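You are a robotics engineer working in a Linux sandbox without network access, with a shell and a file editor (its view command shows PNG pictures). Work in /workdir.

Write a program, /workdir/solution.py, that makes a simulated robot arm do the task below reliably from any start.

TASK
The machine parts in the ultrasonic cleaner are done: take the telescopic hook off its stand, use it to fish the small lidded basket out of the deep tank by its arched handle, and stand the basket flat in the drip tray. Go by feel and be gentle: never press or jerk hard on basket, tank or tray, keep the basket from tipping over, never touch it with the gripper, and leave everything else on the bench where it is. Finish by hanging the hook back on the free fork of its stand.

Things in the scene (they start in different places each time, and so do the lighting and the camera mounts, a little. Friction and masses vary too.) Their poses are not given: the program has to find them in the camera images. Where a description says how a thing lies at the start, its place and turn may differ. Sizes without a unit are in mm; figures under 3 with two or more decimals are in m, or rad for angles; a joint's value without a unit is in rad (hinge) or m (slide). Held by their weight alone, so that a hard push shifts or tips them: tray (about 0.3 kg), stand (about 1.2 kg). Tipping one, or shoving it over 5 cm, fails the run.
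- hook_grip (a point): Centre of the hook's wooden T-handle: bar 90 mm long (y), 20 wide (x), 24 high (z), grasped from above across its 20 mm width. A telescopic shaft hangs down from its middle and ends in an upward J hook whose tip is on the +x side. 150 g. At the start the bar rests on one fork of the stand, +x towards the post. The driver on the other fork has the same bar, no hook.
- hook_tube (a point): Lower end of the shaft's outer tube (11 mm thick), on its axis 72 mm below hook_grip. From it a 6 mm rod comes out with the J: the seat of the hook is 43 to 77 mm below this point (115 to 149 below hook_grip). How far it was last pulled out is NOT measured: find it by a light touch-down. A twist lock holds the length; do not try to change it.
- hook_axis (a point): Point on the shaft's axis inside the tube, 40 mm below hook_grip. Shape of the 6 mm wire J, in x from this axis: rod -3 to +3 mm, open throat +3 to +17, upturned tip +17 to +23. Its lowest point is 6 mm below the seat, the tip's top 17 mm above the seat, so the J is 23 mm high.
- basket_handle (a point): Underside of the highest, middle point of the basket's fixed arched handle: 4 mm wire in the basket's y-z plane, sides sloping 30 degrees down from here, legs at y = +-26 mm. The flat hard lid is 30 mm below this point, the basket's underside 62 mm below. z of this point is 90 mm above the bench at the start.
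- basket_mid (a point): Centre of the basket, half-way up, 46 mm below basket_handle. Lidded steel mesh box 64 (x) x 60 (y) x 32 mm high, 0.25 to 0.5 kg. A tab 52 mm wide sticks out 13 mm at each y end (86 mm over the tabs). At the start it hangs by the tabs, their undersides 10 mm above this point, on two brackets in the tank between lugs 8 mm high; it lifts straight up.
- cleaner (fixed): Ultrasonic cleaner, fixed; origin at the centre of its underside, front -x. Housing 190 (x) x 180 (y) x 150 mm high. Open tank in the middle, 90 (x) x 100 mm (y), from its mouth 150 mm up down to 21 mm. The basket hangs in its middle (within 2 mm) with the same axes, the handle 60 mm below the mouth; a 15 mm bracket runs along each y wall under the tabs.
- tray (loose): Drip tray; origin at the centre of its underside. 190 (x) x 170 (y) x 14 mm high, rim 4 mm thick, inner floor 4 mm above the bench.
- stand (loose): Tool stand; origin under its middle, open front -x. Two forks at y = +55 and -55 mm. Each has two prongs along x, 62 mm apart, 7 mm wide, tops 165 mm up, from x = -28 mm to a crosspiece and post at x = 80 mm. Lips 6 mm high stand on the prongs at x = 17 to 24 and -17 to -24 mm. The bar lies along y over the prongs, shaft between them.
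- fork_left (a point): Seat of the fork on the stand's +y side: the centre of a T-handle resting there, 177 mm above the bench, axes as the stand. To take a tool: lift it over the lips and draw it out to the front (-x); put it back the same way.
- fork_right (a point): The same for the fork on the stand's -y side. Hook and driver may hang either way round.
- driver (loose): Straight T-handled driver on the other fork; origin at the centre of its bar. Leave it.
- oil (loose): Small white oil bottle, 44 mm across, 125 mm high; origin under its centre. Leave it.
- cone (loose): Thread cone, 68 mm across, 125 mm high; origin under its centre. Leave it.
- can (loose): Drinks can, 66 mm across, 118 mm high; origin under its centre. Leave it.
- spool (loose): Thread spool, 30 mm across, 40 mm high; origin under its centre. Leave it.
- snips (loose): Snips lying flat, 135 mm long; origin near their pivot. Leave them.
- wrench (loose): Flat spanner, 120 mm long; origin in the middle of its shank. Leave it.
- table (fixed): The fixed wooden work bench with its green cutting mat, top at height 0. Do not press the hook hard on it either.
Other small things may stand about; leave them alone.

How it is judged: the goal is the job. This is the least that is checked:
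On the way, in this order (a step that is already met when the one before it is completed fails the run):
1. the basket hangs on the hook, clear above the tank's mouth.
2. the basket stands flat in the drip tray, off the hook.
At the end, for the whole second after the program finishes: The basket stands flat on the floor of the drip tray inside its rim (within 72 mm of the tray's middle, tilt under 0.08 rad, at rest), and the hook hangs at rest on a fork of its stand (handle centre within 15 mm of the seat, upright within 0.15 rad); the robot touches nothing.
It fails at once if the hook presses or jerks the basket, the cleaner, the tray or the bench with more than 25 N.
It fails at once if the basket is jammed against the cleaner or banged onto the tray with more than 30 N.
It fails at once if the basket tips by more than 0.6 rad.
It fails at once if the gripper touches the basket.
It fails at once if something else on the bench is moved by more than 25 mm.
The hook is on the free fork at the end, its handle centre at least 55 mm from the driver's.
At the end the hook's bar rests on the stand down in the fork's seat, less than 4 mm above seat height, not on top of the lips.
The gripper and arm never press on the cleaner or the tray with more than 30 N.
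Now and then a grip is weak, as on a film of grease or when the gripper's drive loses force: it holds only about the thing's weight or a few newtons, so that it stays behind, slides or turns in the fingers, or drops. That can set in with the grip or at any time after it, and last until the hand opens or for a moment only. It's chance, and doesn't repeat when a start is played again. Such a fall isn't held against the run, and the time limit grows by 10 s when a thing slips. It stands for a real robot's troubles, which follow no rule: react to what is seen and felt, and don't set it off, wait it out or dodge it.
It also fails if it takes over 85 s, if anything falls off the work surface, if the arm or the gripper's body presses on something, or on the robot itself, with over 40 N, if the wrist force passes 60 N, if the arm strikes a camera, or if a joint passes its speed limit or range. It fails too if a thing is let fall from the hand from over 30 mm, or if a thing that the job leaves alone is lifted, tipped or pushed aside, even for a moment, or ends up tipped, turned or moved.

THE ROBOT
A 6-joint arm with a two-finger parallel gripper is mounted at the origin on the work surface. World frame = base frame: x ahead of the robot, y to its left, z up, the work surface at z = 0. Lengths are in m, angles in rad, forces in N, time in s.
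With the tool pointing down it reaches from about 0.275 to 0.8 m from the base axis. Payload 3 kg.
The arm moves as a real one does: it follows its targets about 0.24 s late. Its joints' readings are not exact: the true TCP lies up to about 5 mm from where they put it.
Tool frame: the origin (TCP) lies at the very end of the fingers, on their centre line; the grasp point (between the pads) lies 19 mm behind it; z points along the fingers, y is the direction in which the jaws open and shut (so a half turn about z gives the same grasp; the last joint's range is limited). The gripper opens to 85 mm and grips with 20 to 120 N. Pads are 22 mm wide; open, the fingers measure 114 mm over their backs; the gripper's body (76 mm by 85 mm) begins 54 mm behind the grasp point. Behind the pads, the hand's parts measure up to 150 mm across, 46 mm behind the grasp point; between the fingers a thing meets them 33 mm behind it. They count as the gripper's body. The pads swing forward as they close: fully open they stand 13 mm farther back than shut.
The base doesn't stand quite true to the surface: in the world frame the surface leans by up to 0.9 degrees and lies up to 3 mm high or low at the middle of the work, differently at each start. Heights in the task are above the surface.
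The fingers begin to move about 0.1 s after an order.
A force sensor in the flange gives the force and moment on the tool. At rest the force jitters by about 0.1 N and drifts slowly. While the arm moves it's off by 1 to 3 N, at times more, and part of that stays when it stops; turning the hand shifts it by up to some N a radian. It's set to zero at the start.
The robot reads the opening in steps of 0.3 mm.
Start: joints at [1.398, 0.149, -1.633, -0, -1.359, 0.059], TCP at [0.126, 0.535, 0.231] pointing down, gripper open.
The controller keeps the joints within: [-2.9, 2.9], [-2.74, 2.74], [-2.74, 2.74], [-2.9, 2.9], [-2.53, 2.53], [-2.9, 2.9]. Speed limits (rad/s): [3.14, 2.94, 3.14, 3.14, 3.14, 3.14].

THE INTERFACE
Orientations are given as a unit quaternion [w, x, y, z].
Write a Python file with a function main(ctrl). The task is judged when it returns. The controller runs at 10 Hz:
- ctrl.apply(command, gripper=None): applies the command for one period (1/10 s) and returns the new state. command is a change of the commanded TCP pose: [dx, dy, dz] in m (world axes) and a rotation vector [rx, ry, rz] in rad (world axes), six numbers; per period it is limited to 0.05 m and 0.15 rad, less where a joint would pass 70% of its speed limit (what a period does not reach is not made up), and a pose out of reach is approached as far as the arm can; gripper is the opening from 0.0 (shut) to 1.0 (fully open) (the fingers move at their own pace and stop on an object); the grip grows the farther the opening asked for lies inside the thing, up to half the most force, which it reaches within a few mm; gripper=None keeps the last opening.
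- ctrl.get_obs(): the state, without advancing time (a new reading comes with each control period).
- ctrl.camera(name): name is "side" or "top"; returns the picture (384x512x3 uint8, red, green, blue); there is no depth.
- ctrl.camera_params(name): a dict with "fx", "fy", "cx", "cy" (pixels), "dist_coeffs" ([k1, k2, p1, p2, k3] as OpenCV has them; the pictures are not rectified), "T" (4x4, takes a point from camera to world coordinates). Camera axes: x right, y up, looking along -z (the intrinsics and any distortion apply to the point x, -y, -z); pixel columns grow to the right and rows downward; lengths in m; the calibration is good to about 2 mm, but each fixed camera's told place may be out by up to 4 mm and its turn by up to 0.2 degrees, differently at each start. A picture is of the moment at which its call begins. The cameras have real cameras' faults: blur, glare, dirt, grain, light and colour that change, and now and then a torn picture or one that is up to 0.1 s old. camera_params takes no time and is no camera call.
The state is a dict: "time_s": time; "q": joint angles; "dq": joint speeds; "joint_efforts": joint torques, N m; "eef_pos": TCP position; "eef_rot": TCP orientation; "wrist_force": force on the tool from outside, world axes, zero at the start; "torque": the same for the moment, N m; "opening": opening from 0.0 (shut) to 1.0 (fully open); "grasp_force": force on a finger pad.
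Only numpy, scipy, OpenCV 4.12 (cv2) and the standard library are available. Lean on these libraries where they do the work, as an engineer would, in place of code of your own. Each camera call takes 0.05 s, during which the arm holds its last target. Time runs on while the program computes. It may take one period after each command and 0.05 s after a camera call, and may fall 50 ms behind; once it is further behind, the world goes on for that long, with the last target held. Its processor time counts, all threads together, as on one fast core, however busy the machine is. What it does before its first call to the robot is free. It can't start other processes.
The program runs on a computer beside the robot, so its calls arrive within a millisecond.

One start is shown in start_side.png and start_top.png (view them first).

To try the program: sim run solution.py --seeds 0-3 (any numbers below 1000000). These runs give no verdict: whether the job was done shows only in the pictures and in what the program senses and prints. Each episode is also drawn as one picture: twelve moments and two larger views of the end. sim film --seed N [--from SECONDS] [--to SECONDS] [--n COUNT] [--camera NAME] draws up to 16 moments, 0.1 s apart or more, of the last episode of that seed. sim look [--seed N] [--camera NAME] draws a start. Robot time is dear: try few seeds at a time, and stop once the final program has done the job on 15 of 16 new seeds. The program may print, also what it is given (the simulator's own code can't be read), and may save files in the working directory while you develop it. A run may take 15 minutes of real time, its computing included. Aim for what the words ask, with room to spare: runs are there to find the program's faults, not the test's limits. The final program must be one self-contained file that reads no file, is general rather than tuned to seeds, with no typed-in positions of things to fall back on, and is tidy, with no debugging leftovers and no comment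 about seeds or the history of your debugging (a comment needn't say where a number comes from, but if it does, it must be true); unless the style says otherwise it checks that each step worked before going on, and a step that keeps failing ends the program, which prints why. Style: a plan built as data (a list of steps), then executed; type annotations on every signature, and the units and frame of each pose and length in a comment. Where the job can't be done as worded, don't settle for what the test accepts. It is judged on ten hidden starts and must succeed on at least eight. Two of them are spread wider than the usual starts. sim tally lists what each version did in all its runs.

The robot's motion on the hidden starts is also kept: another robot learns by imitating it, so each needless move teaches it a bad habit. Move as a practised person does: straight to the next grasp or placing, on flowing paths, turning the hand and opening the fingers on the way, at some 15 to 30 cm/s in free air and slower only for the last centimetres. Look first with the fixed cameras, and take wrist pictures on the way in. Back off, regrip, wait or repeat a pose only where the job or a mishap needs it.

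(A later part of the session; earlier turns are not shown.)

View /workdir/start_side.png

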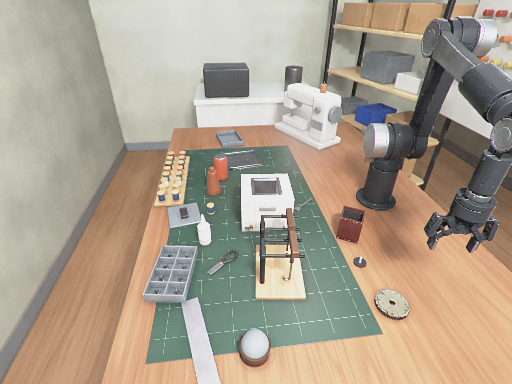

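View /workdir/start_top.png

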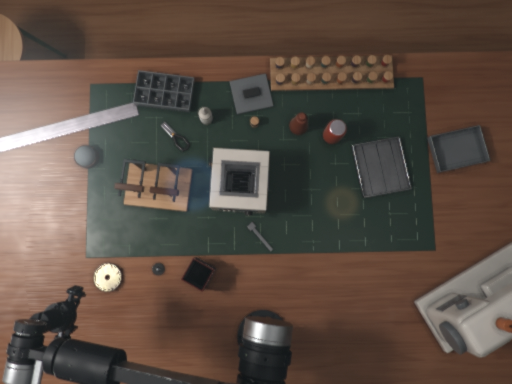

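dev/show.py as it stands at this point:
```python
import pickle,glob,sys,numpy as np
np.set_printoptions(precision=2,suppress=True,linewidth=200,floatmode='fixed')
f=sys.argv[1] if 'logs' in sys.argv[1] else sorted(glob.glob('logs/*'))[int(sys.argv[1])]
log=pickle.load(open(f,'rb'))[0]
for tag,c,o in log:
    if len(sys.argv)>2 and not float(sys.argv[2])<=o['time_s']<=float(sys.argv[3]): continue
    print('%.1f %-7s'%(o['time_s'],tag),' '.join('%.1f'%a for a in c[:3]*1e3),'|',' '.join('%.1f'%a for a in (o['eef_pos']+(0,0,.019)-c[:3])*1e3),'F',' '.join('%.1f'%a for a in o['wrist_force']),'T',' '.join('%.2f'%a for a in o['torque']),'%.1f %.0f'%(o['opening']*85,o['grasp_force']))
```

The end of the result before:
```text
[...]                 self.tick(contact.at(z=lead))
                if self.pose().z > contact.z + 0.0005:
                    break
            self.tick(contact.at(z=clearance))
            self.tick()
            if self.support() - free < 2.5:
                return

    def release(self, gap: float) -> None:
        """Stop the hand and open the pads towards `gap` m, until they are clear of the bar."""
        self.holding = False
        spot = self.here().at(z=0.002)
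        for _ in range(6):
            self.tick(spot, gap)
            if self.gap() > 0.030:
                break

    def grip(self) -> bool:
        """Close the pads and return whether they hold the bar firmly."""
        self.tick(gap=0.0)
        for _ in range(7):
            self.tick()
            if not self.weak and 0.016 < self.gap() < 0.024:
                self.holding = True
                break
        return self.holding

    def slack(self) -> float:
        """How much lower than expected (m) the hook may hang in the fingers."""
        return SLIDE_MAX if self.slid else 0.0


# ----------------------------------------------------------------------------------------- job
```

```bash
cd /workdir; sim run solution.py --seeds 300-307 | grep -v -e printed
```

```text
seed 300: ran (31.03 s, 0.48 s of it while the program computed)
  peaks (forces smoothed over 0.04 s; joint_speed as a share of its limit): {'wrist_N': 10.88, 'joint_speed': 0.22}
    Done: the basket stands in the tray and the hook hangs on its fork.
seed 301: ran (30.97 s, 0.52 s of it while the program computed)
  peaks (forces smoothed over 0.04 s; joint_speed as a share of its limit): {'wrist_N': 9.43, 'joint_speed': 0.24}
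    Done: the basket stands in the tray and the hook hangs on its fork.
seed 302: ran (29.04 s, 0.39 s of it while the program computed)
  peaks (forces smoothed over 0.04 s; joint_speed as a share of its limit): {'wrist_N': 10.59, 'joint_speed': 0.25}
    Done: the basket stands in the tray and the hook hangs on its fork.
seed 303: ran (28.15 s, 0.5 s of it while the program computed)
  peaks (forces smoothed over 0.04 s; joint_speed as a share of its limit): {'wrist_N': 9.58, 'joint_speed': 0.25}
    Done: the basket stands in the tray and the hook hangs on its fork.
seed 304: ran (29.79 s, 0.34 s of it while the program computed)
  peaks (forces smoothed over 0.04 s; joint_speed as a share of its limit): {'wrist_N': 9.81, 'joint_speed': 0.28}
    Done: the basket stands in the tray and the hook hangs on its fork.
seed 305: ran (29.3 s, 0.35 s of it while the program computed)
  peaks (forces smoothed over 0.04 s; joint_speed as a share of its limit): {'wrist_N': 10.57, 'joint_speed': 0.24}
    Done: the basket stands in the tray and the hook hangs on its fork.
seed 306: ran (31.29 s, 0.34 s of it while the program computed)
  peaks (forces smoothed over 0.04 s; joint_speed as a share of its limit): {'wrist_N': 8.52, 'joint_speed': 0.25}
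    Done: the basket stands in the tray and the hook hangs on its fork.
seed 307: ran (32.47 s, 0.42 s of it while the program computed)
  peaks (forces smoothed over 0.04 s; joint_speed as a share of its limit): {'wrist_N': 23.5, 'joint_speed': 0.25}
    touch the lid: the grip has gone weak
    Done: the basket stands in the tray and the hook hangs on its fork.
seed 300 drawn, picture: /workdir/pics/film_82_300.png
seed 301 drawn, picture: /workdir/pics/film_82_301.png
seed 302 drawn, picture: /workdir/pics/film_82_302.png
seed 303 drawn, picture: /workdir/pics/film_82_303.png
seed 304 drawn, picture: /workdir/pics/film_82_304.png
seed 305 drawn, picture: /workdir/pics/film_82_305.png
seed 306 drawn, picture: /workdir/pics/film_82_306.png
seed 307 drawn, picture: /workdir/pics/film_82_307.png
8 run
```

```bash
cd /workdir; sim run solution.py --seeds 308-315 | grep -v -e printed -e drawn; python3 - <<'E'
import cv2,glob,numpy as np
for k,r in enumerate((range(300,308),range(308,316))):
    im=[cv2.imread(sorted(glob.glob('pics/film_*_%d.png'%s))[-1])[675:] for s in r]
    im=[cv2.resize(np.hstack([i[90:330,80:540],i[130:370,780:1040]]),None,fx=1.5,fy=1.5,interpolation=cv2.INTER_CUBIC) for i in im]
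    cv2.imwrite('/tmp/e%d.png'%k,np.vstack([np.hstack(im[i:i+2]) for i in range(0,8,2)]))
E
```

View /tmp/e0.png

View /tmp/e1.png

```text
seed 308: ran (33.51 s, 0.56 s of it while the program computed)
  peaks (forces smoothed over 0.04 s; joint_speed as a share of its limit): {'wrist_N': 15.38, 'joint_speed': 0.32}
    hang the hook back: the bar stops too high all along the fork
    Done: the basket stands in the tray and the hook hangs on its fork.
seed 309: ran (27.57 s, 0.62 s of it while the program computed)
  peaks (forces smoothed over 0.04 s; joint_speed as a share of its limit): {'wrist_N': 10.84, 'joint_speed': 0.24}
    Done: the basket stands in the tray and the hook hangs on its fork.
seed 310: ran (32.14 s, 0.49 s of it while the program computed)
  peaks (forces smoothed over 0.04 s; joint_speed as a share of its limit): {'wrist_N': 8.58, 'joint_speed': 0.26}
    Done: the basket stands in the tray and the hook hangs on its fork.
seed 311: ran (32.77 s, 0.33 s of it while the program computed)
  peaks (forces smoothed over 0.04 s; joint_speed as a share of its limit): {'wrist_N': 8.15, 'joint_speed': 0.22}
    Done: the basket stands in the tray and the hook hangs on its fork.
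seed 312: ran (27.17 s, 0.52 s of it while the program computed)
  peaks (forces smoothed over 0.04 s; joint_speed as a share of its limit): {'wrist_N': 11.55, 'joint_speed': 0.29}
    Done: the basket stands in the tray and the hook hangs on its fork.
seed 313: ran (35.93 s, 0.48 s of it while the program computed)
  peaks (forces smoothed over 0.04 s; joint_speed as a share of its limit): {'wrist_N': 10.87, 'joint_speed': 0.33}
    catch the handle: the J's tip did not pass under the handle
    catch the handle: the J's tip did not pass under the handle
    Done: the basket stands in the tray and the hook hangs on its fork.
seed 314: ran (31.88 s, 0.43 s of it while the program computed)
  peaks (forces smoothed over 0.04 s; joint_speed as a share of its limit): {'wrist_N': 10.55, 'joint_speed': 0.23}
    Done: the basket stands in the tray and the hook hangs on its fork.
seed 315: ran (28.42 s, 0.37 s of it while the program computed)
  peaks (forces smoothed over 0.04 s; joint_speed as a share of its limit): {'wrist_N': 9.57, 'joint_speed': 0.26}
    Done: the basket stands in the tray and the hook hangs on its fork.
8 run
```

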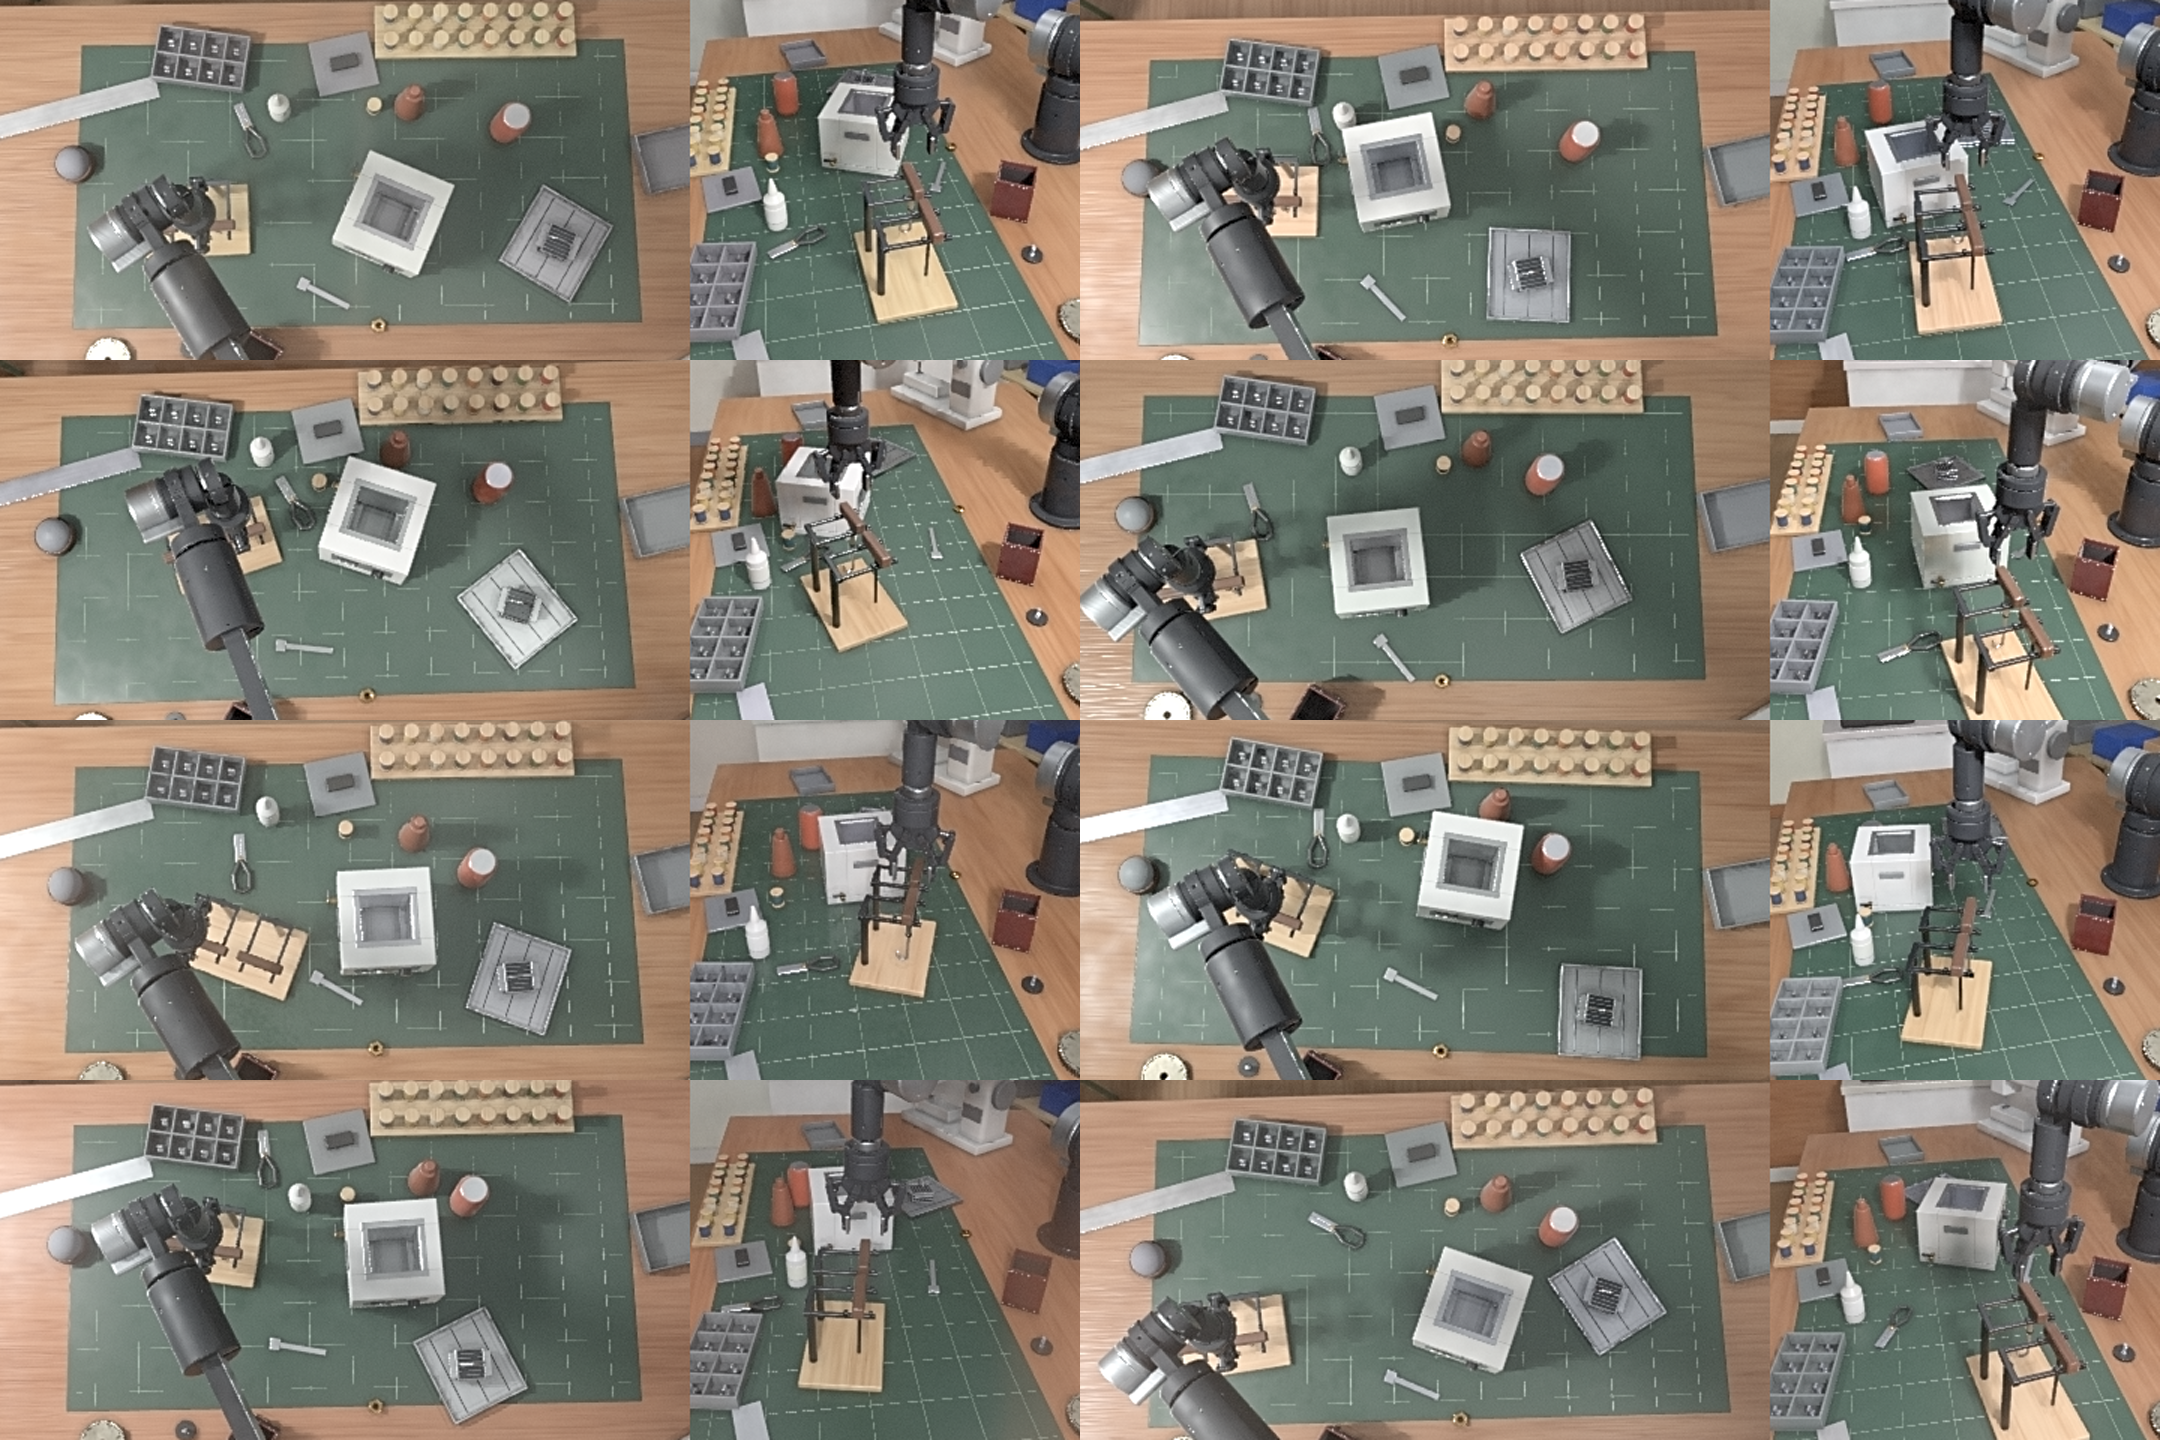

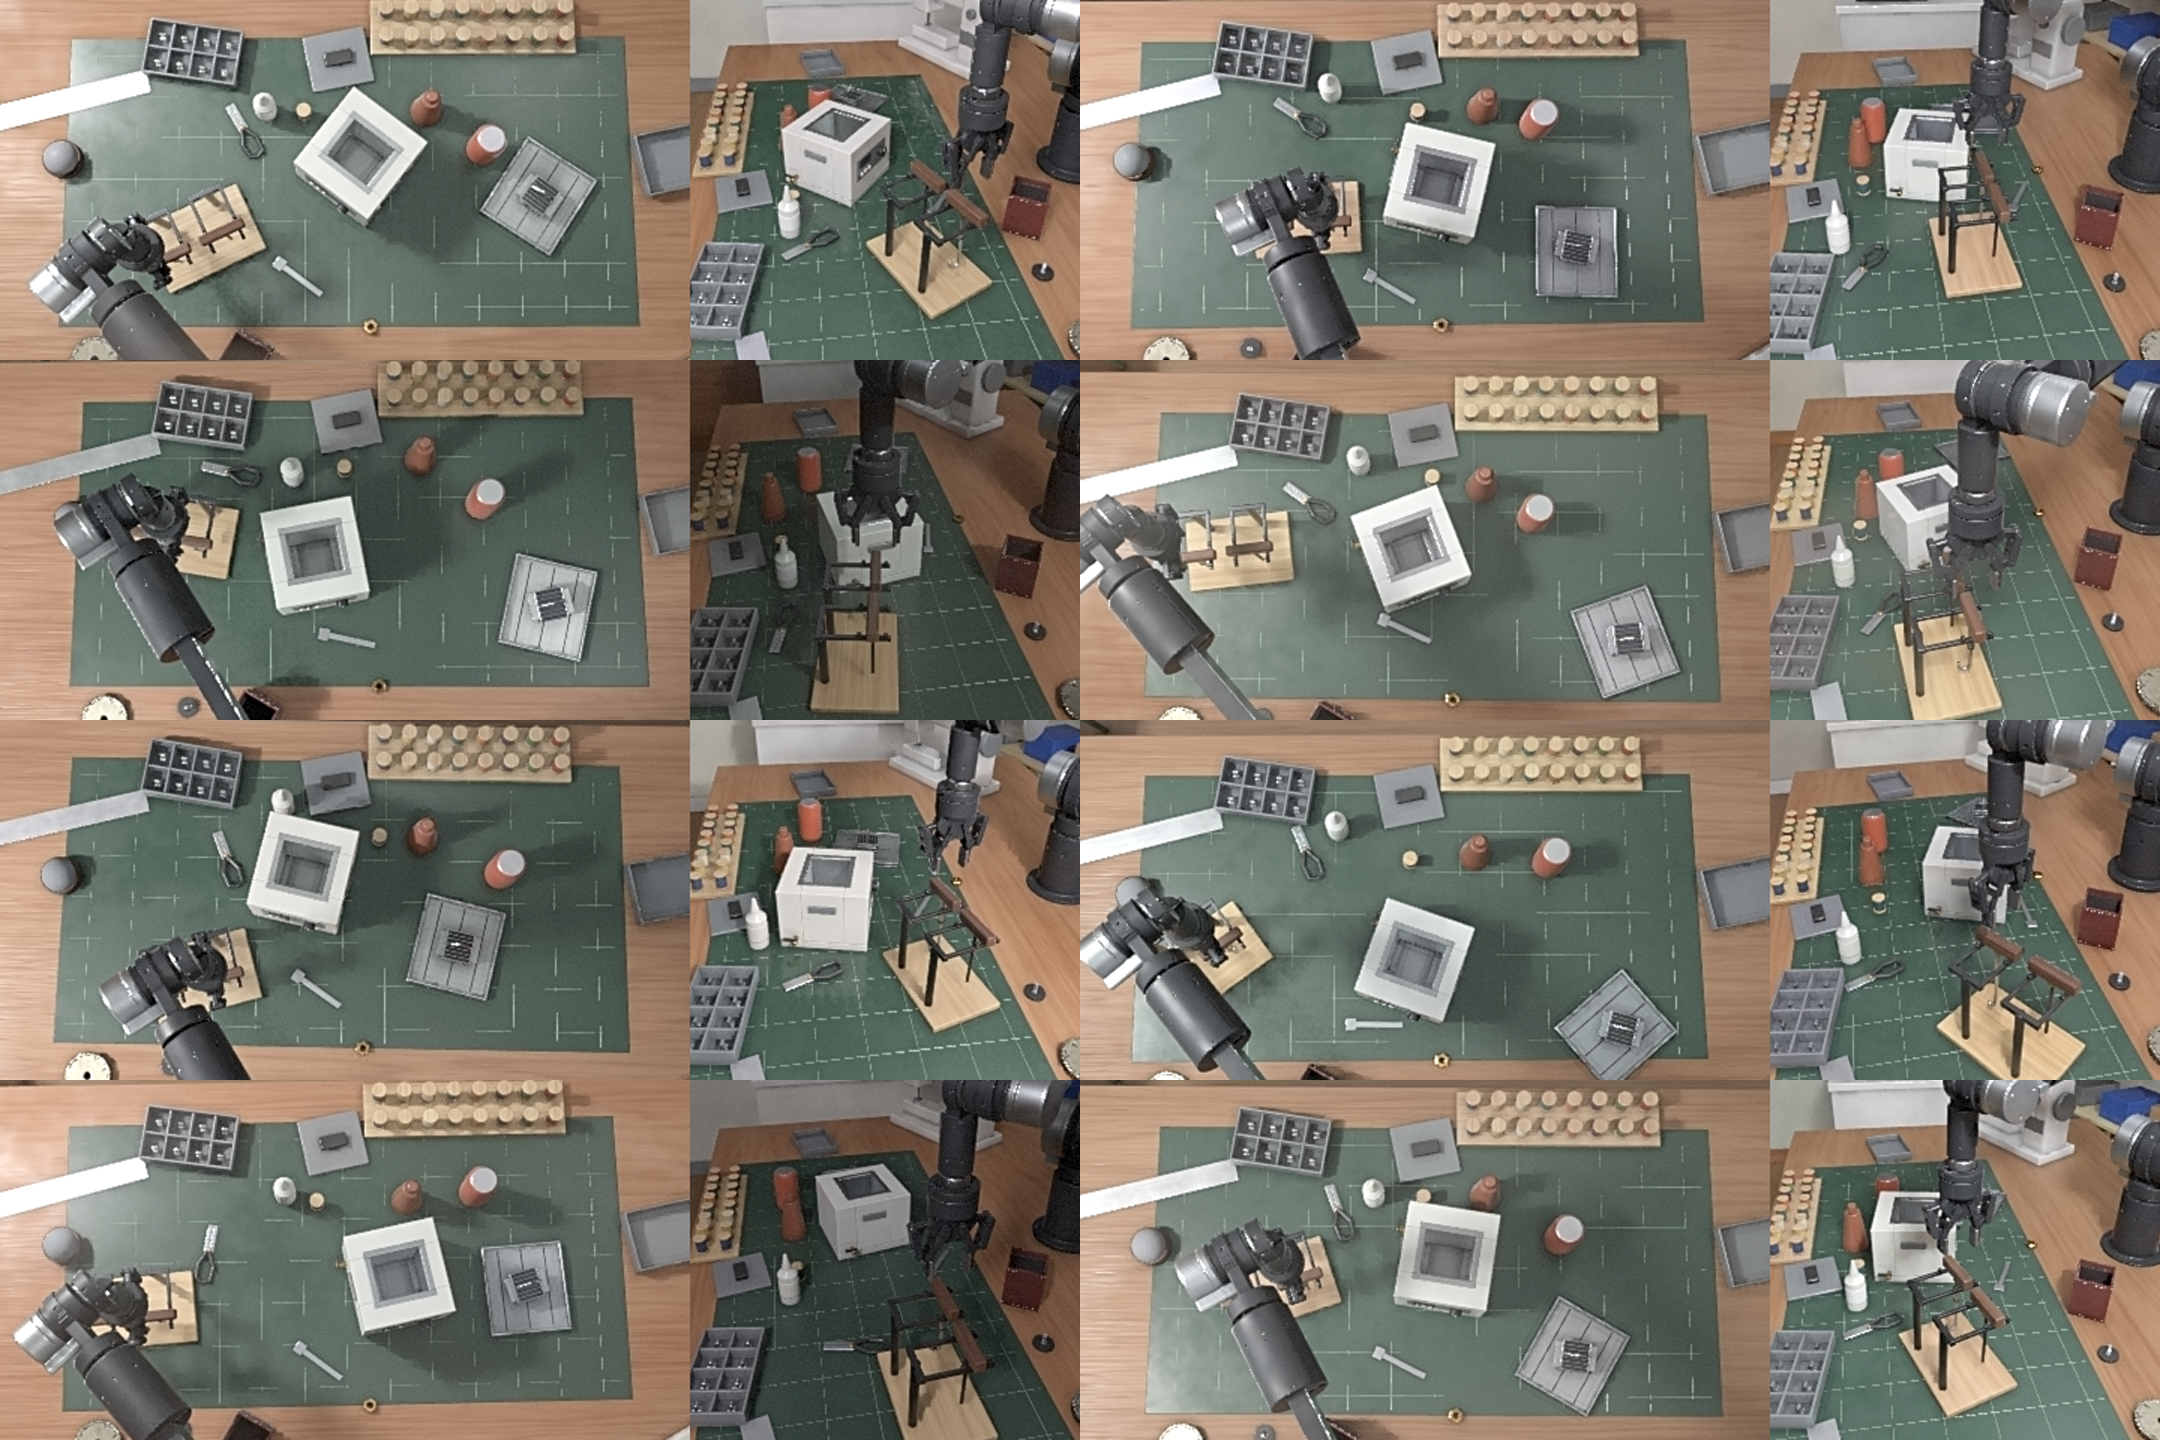

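```bash
cd /workdir; cat solution.py dev/wrap.py > t1.py; sim run t1.py --seeds 308 | grep -v -e printed -e drawn; python3 dev/show.py -1 2.8 4.6;  python3 dev/show.py -1 25 34 | awk '$5<215'; sim run t1.py --seeds 313 | grep -v -e printed -e drawn; python3 dev/show.py -1 2.8 22 | awk '$2~/catch|mend/ || ($2~/grasp/ && $5<180)' | awk 'NR%2==0 || $2~/grasp/'
```

```text
seed 308: ran (34.34 s, 0.39 s of it while the program computed)
  peaks (forces smoothed over 0.04 s; joint_speed as a share of its limit): {'wrist_N': 12.32, 'joint_speed': 0.32}
    hang the hook back: the bar stops too high all along the fork
    Done: the basket stands in the tray and the hook hangs on its fork.
    logs/1799220854710526881.pkl len 146 wire 6.4 w 3.9 [([0.6, -0.02], -38), ([0.42, 0.29], 25), ([0.54, -0.4], -34)]
1 run
2.9 grasp_hook 399.4 340.9 174.1 | -0.5 0.9 18.2 F -0.0 -1.1 -0.3 T 0.00 -0.00 0.02 55.1 0
3.0 grasp_hook 399.4 340.9 174.1 | -0.4 0.5 9.2 F -0.0 0.1 0.5 T 0.00 0.00 0.01 55.1 0
3.1 grasp_hook 399.4 340.9 174.1 | -0.3 0.3 4.3 F 0.1 -0.1 0.4 T 0.00 0.01 -0.01 55.1 0
3.2 grasp_hook 399.4 340.9 174.1 | -0.1 0.4 2.4 F -0.3 -0.0 -0.2 T -0.02 0.01 0.00 55.1 0
3.3 grasp_hook 399.4 340.9 174.1 | 0.1 0.4 1.6 F -0.2 -0.0 0.2 T -0.01 0.01 0.02 41.9 0
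3.4 grasp_hook 399.4 340.9 174.1 | 0.2 0.5 1.2 F 2.0 1.1 1.4 T 0.27 -0.46 -0.00 26.9 1
3.5 grasp_hook 399.4 340.9 174.1 | 0.3 0.6 1.2 F -0.7 -0.3 12.4 T -0.03 0.06 0.02 19.0 60
3.6 touch_lid 399.4 340.9 177.6 | 0.3 0.5 -2.3 F -0.8 -0.1 12.2 T 0.02 0.05 0.01 19.0 60
3.7 touch_lid 399.4 340.9 187.7 | 0.3 0.6 -12.3 F -0.9 -0.1 12.1 T 0.02 0.07 0.00 19.0 60
3.8 touch_lid 399.4 340.9 199.7 | -0.0 0.2 -24.3 F 0.6 1.5 5.2 T 0.22 -0.27 0.02 19.0 59
3.9 touch_lid 399.4 340.9 211.6 | -2.6 -2.3 -32.9 F -0.0 -0.1 -3.3 T 0.02 -0.17 -0.02 19.0 59
4.0 touch_lid 398.5 340.5 225.7 | -1.1 -1.2 -34.4 F 0.2 -0.2 -2.2 T -0.01 -0.03 0.01 19.0 59
4.1 touch_lid 392.7 337.8 243.9 | 5.9 2.7 -37.0 F -0.3 -1.6 -2.1 T -0.01 -0.04 0.04 19.0 59
4.2 touch_lid 382.8 333.0 260.5 | 14.7 6.3 -37.7 F -0.9 0.3 -2.2 T 0.01 -0.03 0.02 19.0 59
4.3 touch_lid 373.0 328.4 281.2 | 20.6 7.2 -41.9 F -0.7 -0.1 -1.5 T 0.02 -0.03 0.02 19.0 59
4.4 touch_lid 368.1 326.1 305.4 | 19.1 4.7 -48.5 F -0.4 0.5 -2.2 T -0.02 -0.03 -0.00 19.0 59
4.5 touch_lid 367.9 325.9 328.1 | 12.2 1.2 -50.9 F -1.0 -0.7 -2.4 T -0.01 0.01 -0.00 19.0 59
4.6 touch_lid 370.0 322.6 344.3 | 5.5 2.3 -44.8 F -0.7 -0.4 -2.6 T -0.01 0.02 0.04 19.0 59
25.8 hang_hook 402.1 342.2 207.8 | -7.3 2.7 33.5 F -0.2 0.0 -1.9 T 0.04 -0.00 0.03 19.0 61
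25.9 hang_hook 402.1 342.2 202.3 | -3.8 3.0 24.4 F -0.7 0.5 -0.2 T 0.02 -0.00 0.04 19.0 61
26.0 hang_hook 402.1 342.2 197.4 | -2.0 1.8 17.9 F -0.2 -0.0 -2.1 T -0.01 -0.01 0.03 19.0 61
26.1 hang_hook 402.1 342.2 192.4 | -0.8 1.0 14.8 F -1.0 -0.3 -2.2 T 0.00 -0.01 0.04 19.0 61
26.2 hang_hook 402.1 342.2 187.5 | -0.1 0.5 13.5 F -0.5 -0.3 -2.0 T -0.01 -0.00 0.03 19.0 61
26.3 hang_hook 402.1 342.2 182.5 | -0.0 0.6 12.7 F 0.0 -0.3 -0.6 T 0.02 0.01 0.03 19.0 61
26.4 hang_hook 402.1 342.2 179.4 | 0.0 0.5 10.6 F 0.0 0.0 -1.9 T -0.02 -0.00 0.01 19.0 61
26.5 hang_hook 402.1 342.2 179.0 | -0.0 0.4 6.3 F -0.3 -0.9 -1.7 T -0.01 -0.00 0.02 19.0 61
26.6 hang_hook 402.1 342.2 178.2 | -0.1 0.3 3.9 F -1.1 -0.6 -1.3 T 0.02 0.00 0.05 19.0 61
26.7 hang_hook 402.1 342.2 177.4 | -0.1 0.3 3.0 F -0.4 0.1 -2.1 T -0.02 -0.00 0.01 19.0 61
26.8 hang_hook 402.1 342.2 176.6 | 0.0 0.4 2.7 F -0.8 -0.2 -1.7 T -0.01 0.00 0.02 19.0 61
26.9 hang_hook 402.1 342.2 175.8 | 0.1 0.4 2.6 F -1.5 0.1 1.2 T -0.05 0.02 0.03 19.0 62
27.0 hang_hook 402.2 342.6 189.5 | 0.1 0.1 -11.2 F -2.2 -0.5 6.1 T -0.34 0.13 -0.03 19.0 62
27.1 hang_hook 402.2 342.6 189.5 | 0.0 0.1 -11.2 F -1.0 0.4 6.0 T -0.18 -0.04 0.00 19.0 62
27.2 hang_hook 402.2 342.6 189.5 | -1.2 -1.2 -11.1 F -0.0 0.3 0.1 T -0.04 -0.09 0.02 19.0 62
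27.3 hang_hook 402.2 342.6 181.5 | -2.2 -2.0 -1.5 F -0.8 -0.3 -1.8 T -0.02 0.01 0.01 19.0 61
27.4 hang_hook 402.2 342.6 181.5 | -1.5 -1.3 0.3 F -0.6 0.5 -1.5 T 0.02 -0.03 0.02 19.0 61
27.5 hang_hook 400.2 341.5 181.5 | 0.5 -0.3 0.4 F -0.8 0.2 -1.7 T 0.01 0.01 0.02 19.0 61
27.6 hang_hook 397.7 340.2 181.5 | 3.7 1.7 1.2 F -0.8 -0.2 -1.8 T 0.01 -0.01 0.01 19.0 61
27.7 hang_hook 396.7 339.6 181.1 | 5.6 3.1 3.6 F -0.4 -0.0 -1.0 T 0.03 -0.01 0.04 19.0 61
27.8 hang_hook 396.7 339.6 180.3 | 4.1 1.7 4.1 F -0.6 0.3 -1.6 T -0.00 0.00 0.02 19.0 61
27.9 hang_hook 396.7 339.6 179.5 | 2.5 0.2 3.3 F -0.8 -0.3 -1.6 T -0.02 -0.01 0.01 19.0 61
28.0 hang_hook 396.7 339.6 178.8 | 1.9 -0.5 2.9 F -0.7 -0.7 -1.8 T -0.02 0.01 0.04 19.0 61
28.1 hang_hook 396.7 339.6 178.0 | 1.6 -0.8 2.8 F -0.5 -0.6 -1.5 T 0.00 -0.00 0.03 19.0 61
28.2 hang_hook 396.7 339.6 177.2 | 1.5 -0.9 2.9 F -0.8 -0.8 -1.8 T -0.01 0.01 0.05 19.0 61
28.3 hang_hook 396.7 339.6 176.4 | 1.1 -0.4 3.2 F -0.6 -0.9 -1.6 T -0.01 -0.01 0.04 19.0 61
28.4 hang_hook 396.7 339.6 175.7 | 0.6 0.1 3.5 F -1.1 -0.6 -1.7 T -0.01 0.01 0.03 19.0 61
28.5 hang_hook 396.7 339.6 174.9 | 0.4 0.5 3.8 F -0.6 -0.7 -1.4 T 0.01 0.02 0.02 19.0 61
28.6 hang_hook 396.7 339.6 174.1 | 0.3 0.6 4.3 F -0.6 -1.0 2.1 T -0.25 -0.03 0.01 19.0 62
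28.7 hang_hook 397.0 340.2 189.4 | 0.1 0.2 -11.1 F -0.9 -1.7 4.1 T -0.42 -0.03 -0.02 19.0 62
28.8 hang_hook 397.0 340.2 189.4 | -0.0 0.1 -11.0 F 0.6 0.2 4.2 T -0.04 -0.29 0.07 19.0 62
28.9 hang_hook 397.0 340.2 189.4 | -1.7 -1.3 -9.8 F 2.0 0.3 -2.3 T 0.17 -0.38 0.09 19.0 61
29.0 hang_hook 397.0 340.2 181.4 | -1.6 -1.2 1.1 F -0.2 -0.5 -1.8 T -0.01 -0.00 0.02 19.0 61
29.1 hang_hook 397.0 340.2 181.4 | -1.3 -0.8 2.3 F -0.5 -0.6 -1.9 T 0.01 -0.01 0.03 19.0 61
29.2 hang_hook 399.2 341.1 181.4 | -3.4 -1.8 2.2 F -0.6 -1.0 -2.0 T -0.01 -0.00 0.03 19.0 61
29.3 hang_hook 401.9 342.3 181.4 | -5.4 -2.1 2.3 F -0.9 -0.8 -2.1 T -0.02 -0.02 0.03 19.0 61
29.4 hang_hook 404.7 343.5 181.4 | -6.7 -1.9 3.3 F -0.2 -1.0 -2.8 T -0.07 0.00 0.01 19.0 61
29.5 hang_hook 407.3 344.7 181.4 | -7.0 -0.9 3.6 F -0.5 -1.1 -1.6 T -0.02 0.00 0.04 19.0 61
29.6 hang_hook 407.6 344.8 180.7 | -5.4 0.9 3.0 F -0.5 -1.1 -1.8 T -0.01 -0.01 0.05 19.0 61
29.7 hang_hook 407.6 344.8 179.9 | -3.8 1.9 2.4 F -0.9 -0.3 -1.7 T 0.02 0.01 0.04 19.0 61
29.8 hang_hook 407.6 344.8 179.1 | -2.4 1.5 2.2 F -1.0 -0.7 -1.6 T -0.01 -0.00 0.04 19.0 61
29.9 hang_hook 407.6 344.8 178.3 | -1.2 1.1 2.3 F -0.5 -0.6 -1.6 T -0.00 -0.00 0.02 19.0 61
30.0 hang_hook 407.6 344.8 177.5 | -0.5 0.7 2.4 F -0.5 -0.7 -1.3 T 0.01 -0.00 0.03 19.0 61
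30.1 hang_hook 407.6 344.8 176.7 | -0.1 0.6 2.7 F -1.7 -0.9 -1.2 T -0.09 0.26 0.06 19.0 61
30.2 hang_hook 407.6 344.8 175.9 | 0.1 0.7 3.0 F -1.3 -0.9 -1.0 T -0.14 0.32 0.05 19.0 61
30.3 hang_hook 407.6 344.8 175.1 | 0.5 1.0 3.4 F -2.5 -0.9 1.5 T -0.28 0.42 -0.00 19.0 62
30.4 hang_hook 408.1 345.7 189.5 | 0.1 0.2 -11.2 F -3.9 -1.0 5.1 T -0.43 0.57 -0.03 19.0 62
30.5 hang_hook 408.1 345.7 189.5 | 0.3 0.3 -10.9 F -2.3 -0.9 -1.4 T -0.23 0.30 -0.05 19.0 62
30.6 hang_hook 408.1 345.7 189.5 | 0.1 0.1 -8.5 F -0.8 -0.3 -1.5 T -0.01 0.01 0.03 19.0 61
30.7 hang_hook 408.1 345.7 181.5 | 0.0 0.1 2.1 F 0.3 -0.3 -1.8 T -0.03 -0.02 -0.01 19.0 61
30.8 hang_hook 408.1 345.7 181.5 | 0.2 0.2 3.1 F -0.1 -0.3 -2.1 T -0.01 -0.00 -0.01 19.0 61
30.9 hang_hook 406.1 344.5 181.5 | 2.1 1.4 3.0 F -0.1 -0.3 -2.3 T -0.03 -0.00 0.01 19.0 61
31.0 hang_hook 403.6 343.1 181.5 | 5.2 3.4 3.5 F -0.2 -0.8 -2.0 T -0.00 -0.02 0.02 19.0 61
31.1 hang_hook 402.1 342.2 181.3 | 5.7 3.2 3.1 F -0.2 0.3 -1.6 T 0.00 -0.02 0.01 19.0 61
31.2 hang_hook 402.1 342.2 180.5 | 3.5 1.2 2.8 F -0.4 -0.9 -2.1 T -0.02 0.01 0.01 19.0 61
31.3 hang_hook 402.1 342.2 179.7 | 2.3 -0.0 2.8 F -0.7 -0.8 -1.5 T -0.02 0.00 0.03 19.0 61
31.4 hang_hook 402.1 342.2 179.0 | 1.7 -0.5 2.7 F -0.4 -0.4 -1.4 T -0.00 0.00 0.03 19.0 61
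31.5 hang_hook 402.1 342.2 178.2 | 1.5 -0.8 2.7 F -0.5 -0.6 -1.8 T -0.01 0.00 0.02 19.0 61
31.6 hang_hook 402.1 342.2 177.4 | 1.4 -0.9 2.8 F -0.1 -0.3 -1.6 T -0.01 0.00 0.03 19.0 61
31.7 hang_hook 402.1 342.2 176.6 | 1.2 -0.7 3.1 F -0.6 -0.6 -1.6 T -0.02 0.00 0.03 19.0 61
31.8 hang_hook 402.1 342.2 175.8 | 0.7 -0.1 3.4 F -0.2 -0.3 -1.6 T -0.01 0.01 0.02 19.0 61
31.9 hang_hook 402.1 342.2 175.1 | 0.5 0.3 3.8 F -0.2 -0.8 -1.9 T -0.02 0.00 0.02 19.0 61
32.0 hang_hook 402.1 342.2 174.3 | 0.4 0.6 4.2 F -0.7 -1.8 0.5 T -0.22 -0.05 0.03 19.0 61
32.1 hang_hook 402.1 342.2 173.5 | 0.4 0.7 4.8 F -1.3 -2.0 4.4 T -0.45 0.01 -0.01 19.0 62
32.2 hang_hook 402.5 342.8 180.3 | 0.4 0.2 -2.0 F -1.4 -0.9 5.9 T -0.39 0.11 -0.04 19.0 62
32.3 hang_hook 402.5 342.8 180.3 | 0.4 0.2 -2.1 F 0.1 -0.5 -0.4 T -0.03 -0.02 -0.00 32.2 0
32.4 withdraw 402.5 342.8 183.7 | 0.3 0.2 -5.4 F 0.3 -0.7 -0.6 T -0.04 -0.02 -0.00 47.0 0
32.5 withdraw 402.5 342.8 193.3 | -1.3 -1.3 -15.0 F -1.0 -0.2 -0.9 T -0.01 0.01 0.00 55.1 0
32.6 withdraw 402.5 342.8 207.5 | -1.6 -1.6 -26.1 F -1.1 -0.0 -0.4 T -0.03 0.00 0.05 55.1 0
seed 313: ran (28.93 s, 0.48 s of it while the program computed)
  peaks (forces smoothed over 0.04 s; joint_speed as a share of its limit): {'wrist_N': 11.05, 'joint_speed': 0.33}
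    Done: the basket stands in the tray and the hook hangs on its fork.
    logs/1799220925007698594.pkl len 152 wire 2.1 w 3.6 [([0.47, 0.01], -20), ([0.46, 0.43], 36), ([0.33, -0.4], -50)]
1 run
3.1 grasp_hook 490.1 381.9 179.2 | -0.5 2.0 28.5 F 1.5 0.6 -0.7 T 0.00 0.02 0.04 55.1 0
3.2 grasp_hook 490.1 381.9 175.7 | -0.4 1.1 19.0 F 1.5 -0.1 0.9 T -0.03 0.00 0.04 55.1 0
3.3 grasp_hook 490.1 381.9 175.7 | -0.4 0.6 9.6 F 0.5 0.1 -0.0 T -0.01 -0.00 0.02 55.1 0
3.4 grasp_hook 490.1 381.9 175.7 | -0.2 0.4 4.5 F 0.6 -0.1 -0.7 T 0.00 0.01 0.03 55.1 0
3.5 grasp_hook 490.1 381.9 175.7 | -0.0 0.4 2.5 F 0.8 0.0 -0.7 T 0.01 0.02 0.05 55.1 0
3.6 grasp_hook 490.1 381.9 175.7 | 0.1 0.5 1.7 F 1.4 0.6 -0.2 T 0.01 0.02 0.05 41.9 0
3.7 grasp_hook 490.1 381.9 175.7 | 0.1 0.4 1.2 F 1.4 0.1 -0.7 T 0.01 0.03 0.07 26.9 0
3.8 grasp_hook 490.1 381.9 175.7 | 0.3 0.5 1.3 F 0.3 0.1 11.0 T -0.01 0.18 0.06 19.0 61
9.9 catch_hand 440.9 23.9 212.1 | -1.3 1.0 2.4 F 0.0 -0.3 -1.4 T 0.01 -0.02 -0.02 19.0 59
10.1 catch_hand 443.1 23.0 212.1 | -2.3 1.6 2.4 F -0.1 -0.5 -2.1 T 0.01 -0.02 0.00 19.0 59
10.3 catch_hand 446.2 21.8 212.2 | -4.8 1.4 1.0 F 0.2 -0.8 -1.7 T 0.04 -0.01 0.00 19.0 59
10.5 catch_hand 451.7 19.8 212.5 | -6.0 2.2 0.4 F 0.3 -0.7 -1.8 T 0.04 -0.02 0.02 19.0 59
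10.7 catch_hand 457.2 17.9 212.8 | -6.2 2.4 0.2 F -0.4 -0.0 -2.2 T 0.03 -0.02 -0.02 19.0 59
10.9 catch_hand 460.6 16.7 212.9 | -4.3 1.8 0.3 F -1.1 -0.6 -1.8 T 0.02 -0.03 -0.04 19.0 59
11.1 catch_hand 463.3 15.7 212.9 | -3.3 1.5 0.4 F 0.2 -0.6 -2.1 T 0.03 -0.01 0.01 19.0 59
11.3 catch_hand 466.1 14.7 212.9 | -3.2 1.4 0.5 F 0.6 -0.7 -1.8 T 0.02 -0.00 0.02 19.0 59
```

```bash
cd /workdir && wc -l solution.py && grep -n "def hang_hook" -A70 solution.py; sim tally | tail -30
```

```text
989 solution.py
766:def hang_hook(job: Job) -> None:
767-    """Carry the hook back, lower it into the fork by feel and let go."""
768-    arm = job.arm
769-    # The error felt at the handle is partly common to the whole bench.
770-    seat = job.seat.at(float(np.clip((job.wire_x - WIRE_X) / 2, -0.003, 0.003))).level(job.grasp_z)
771-    over, front, top = fork_way(job)
772-    legs = [Leg(top, CRUISE, 0.05), Leg(front, 0.25, 0.03), Leg(seat.level(over.z), 0.20, 0.02),
773-            Leg(seat.at(z=0.030), 0.10), Leg(seat.at(z=0.004 + 0.8 * arm.slack()), 0.05)]
774-    if arm.target.apart(job.floor) < 0.1:
775-        legs.insert(0, Leg(arm.target.level(top.z), 0.20, 0.05))
776-    elif arm.target.apart(top) < 0.05:
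777-        legs = [leg for leg in legs if leg.goal.z < arm.target.z]
778-
779-    def laden() -> bool:
780-        return arm.pose().apart(job.floor) < 0.1 and job.empty - arm.support(8) > max(0.75 * job.weight, 2.0)
781-
782-    if legs and arm.follow(legs, laden):
783-        raise Failure("the basket is still on the hook")
784-    for aside in (0.0, -0.006, 0.006):  # m along the prongs
785-        spot = seat.at(aside)
786-        arm.follow([Leg(spot.level(arm.target.z), 0.03), Leg(spot.at(z=-0.007 - 0.5 * arm.slack()), CREEP)], arm.touched)
787-        if arm.slack() or arm.pose().z < seat.z + 0.003:
788-            arm.release(OPEN_GAP)
789-            return
790-        arm.ease_off(0.003, arm.support(5, ago=2))
791-    raise Slip("the bar stops too high all along the fork")
792-
793-
794-def withdraw(job: Job) -> None:
795-    """Take the open hand up and see that the hook has stayed on the fork."""
796-    arm = job.arm
797-    arm.follow([Leg(arm.target.level(job.seat.z + 0.075), 0.15)])
798-    if bar_drop(bar_patch(job.scene.views["side"], job.seat), bar_patch(job.glance(), job.seat)) is None:
799-        raise Failure("the hook is not to be seen on its fork")
800-
801-
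802-# ------------------------------------------------------------------------------------- mishaps
803-# Each mend_ function answers a step's failure and returns the step with which to go on.
804-
805-def regrip(job: Job) -> None:
806-    """With the J standing on the lid, let go for a moment and grip the bar afresh."""
807-    arm = job.arm
808-    arm.slid = True
809-    for gap in (0.026, 0.036):  # m; close enough for the pads to keep the hook upright
810-        arm.holding = False
811-        arm.tick(arm.here(), gap)
812-        if arm.grip():
813-            return
814-    raise Abort("the fingers do not get a firm grip again")
815-
816-
817-def stand_on_lid(job: Job, spot: Pose, failure: Failure) -> float:
818-    """Lower the J onto the lid with the hand near the world pose `spot`, and renew a weak grip there.
819-
820-    A weak grip lets the bar slide back up the pads. Returns the hand's height, m, world frame.
821-    """
822-    arm = job.arm
823-    if isinstance(failure, Lost):
824-        raise Abort("the hook has fallen")
825-    greasy = isinstance(failure, Slip) and not arm.slid  # it slips although the pads press as usual
826-    arm.slid |= greasy
827-    slow = spot.level(min(arm.target.z, spot.z + SLIDE_MAX + 0.005))
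828-    depth = 0.004 if arm.weak or greasy else 0.012  # m below `spot` at which to give up feeling for the lid
829-    arm.follow([Leg(spot.level(arm.target.z), 0.03), Leg(slow, 0.10), Leg(spot.at(z=-depth), 0.010)],
830-               lambda: arm.support() - job.empty > (7.0 if arm.weak or greasy else 3.0))
831-    height = arm.pose().z
832-    if arm.weak or greasy:
833-        regrip(job)
834-    arm.ease_off(0.001, job.empty)
835-    return height
836-
versions 1-16: 46 runs
version 17, f1.py: 1 runs, on seeds 25; peak wrist force 11 N, highest fall 2 mm, largest shift of a thing to be left alone 2 mm
version 18, f5.py: 1 runs, on seeds 26; peak wrist force 9 N, highest fall 2 mm, largest shift of a thing to be left alone 0 mm
version 19, f7.py: 1 runs, on seeds 23; peak wrist force 8 N, highest fall 2 mm, largest shift of a thing to be left alone 0 mm
version 20, t1.py: 8 runs, on seeds 100-107; peak wrist force 18 N, highest fall 2 mm, largest shift of a thing to be left alone 2 mm
version 21, f1.py: 1 runs, on seeds 27; peak wrist force 9 N, highest fall 2 mm, largest shift of a thing to be left alone 0 mm
version 22, f2.py: 1 runs, on seeds 28; peak wrist force 11 N, highest fall 2 mm, largest shift of a thing to be left alone 0 mm
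version 23, f3.py: 1 runs, on seeds 29; peak wrist force 14 N, highest fall 2 mm, largest shift of a thing to be left alone 0 mm
version 24, solution.py: 8 runs, on seeds 200-207; peak wrist force 12 N, highest fall 2 mm, largest shift of a thing to be left alone 256 mm
version 25, t1.py: 2 runs, on seeds 201,207; peak wrist force 12 N, highest fall 2 mm, largest shift of a thing to be left alone 256 mm
version 26, t1.py: 3 runs, on seeds 106,201,207; peak wrist force 12 N, highest fall 2 mm, largest shift of a thing to be left alone 0 mm
version 27, t1.py: 3 runs, on seeds 100,308,313; peak wrist force 12 N, highest fall 2 mm, largest shift of a thing to be left alone 1 mm
version 28, solution.py as it stands: 16 runs, on seeds 300-315; peak wrist force 24 N, highest fall 2 mm, largest shift of a thing to be left alone 2 mm
```

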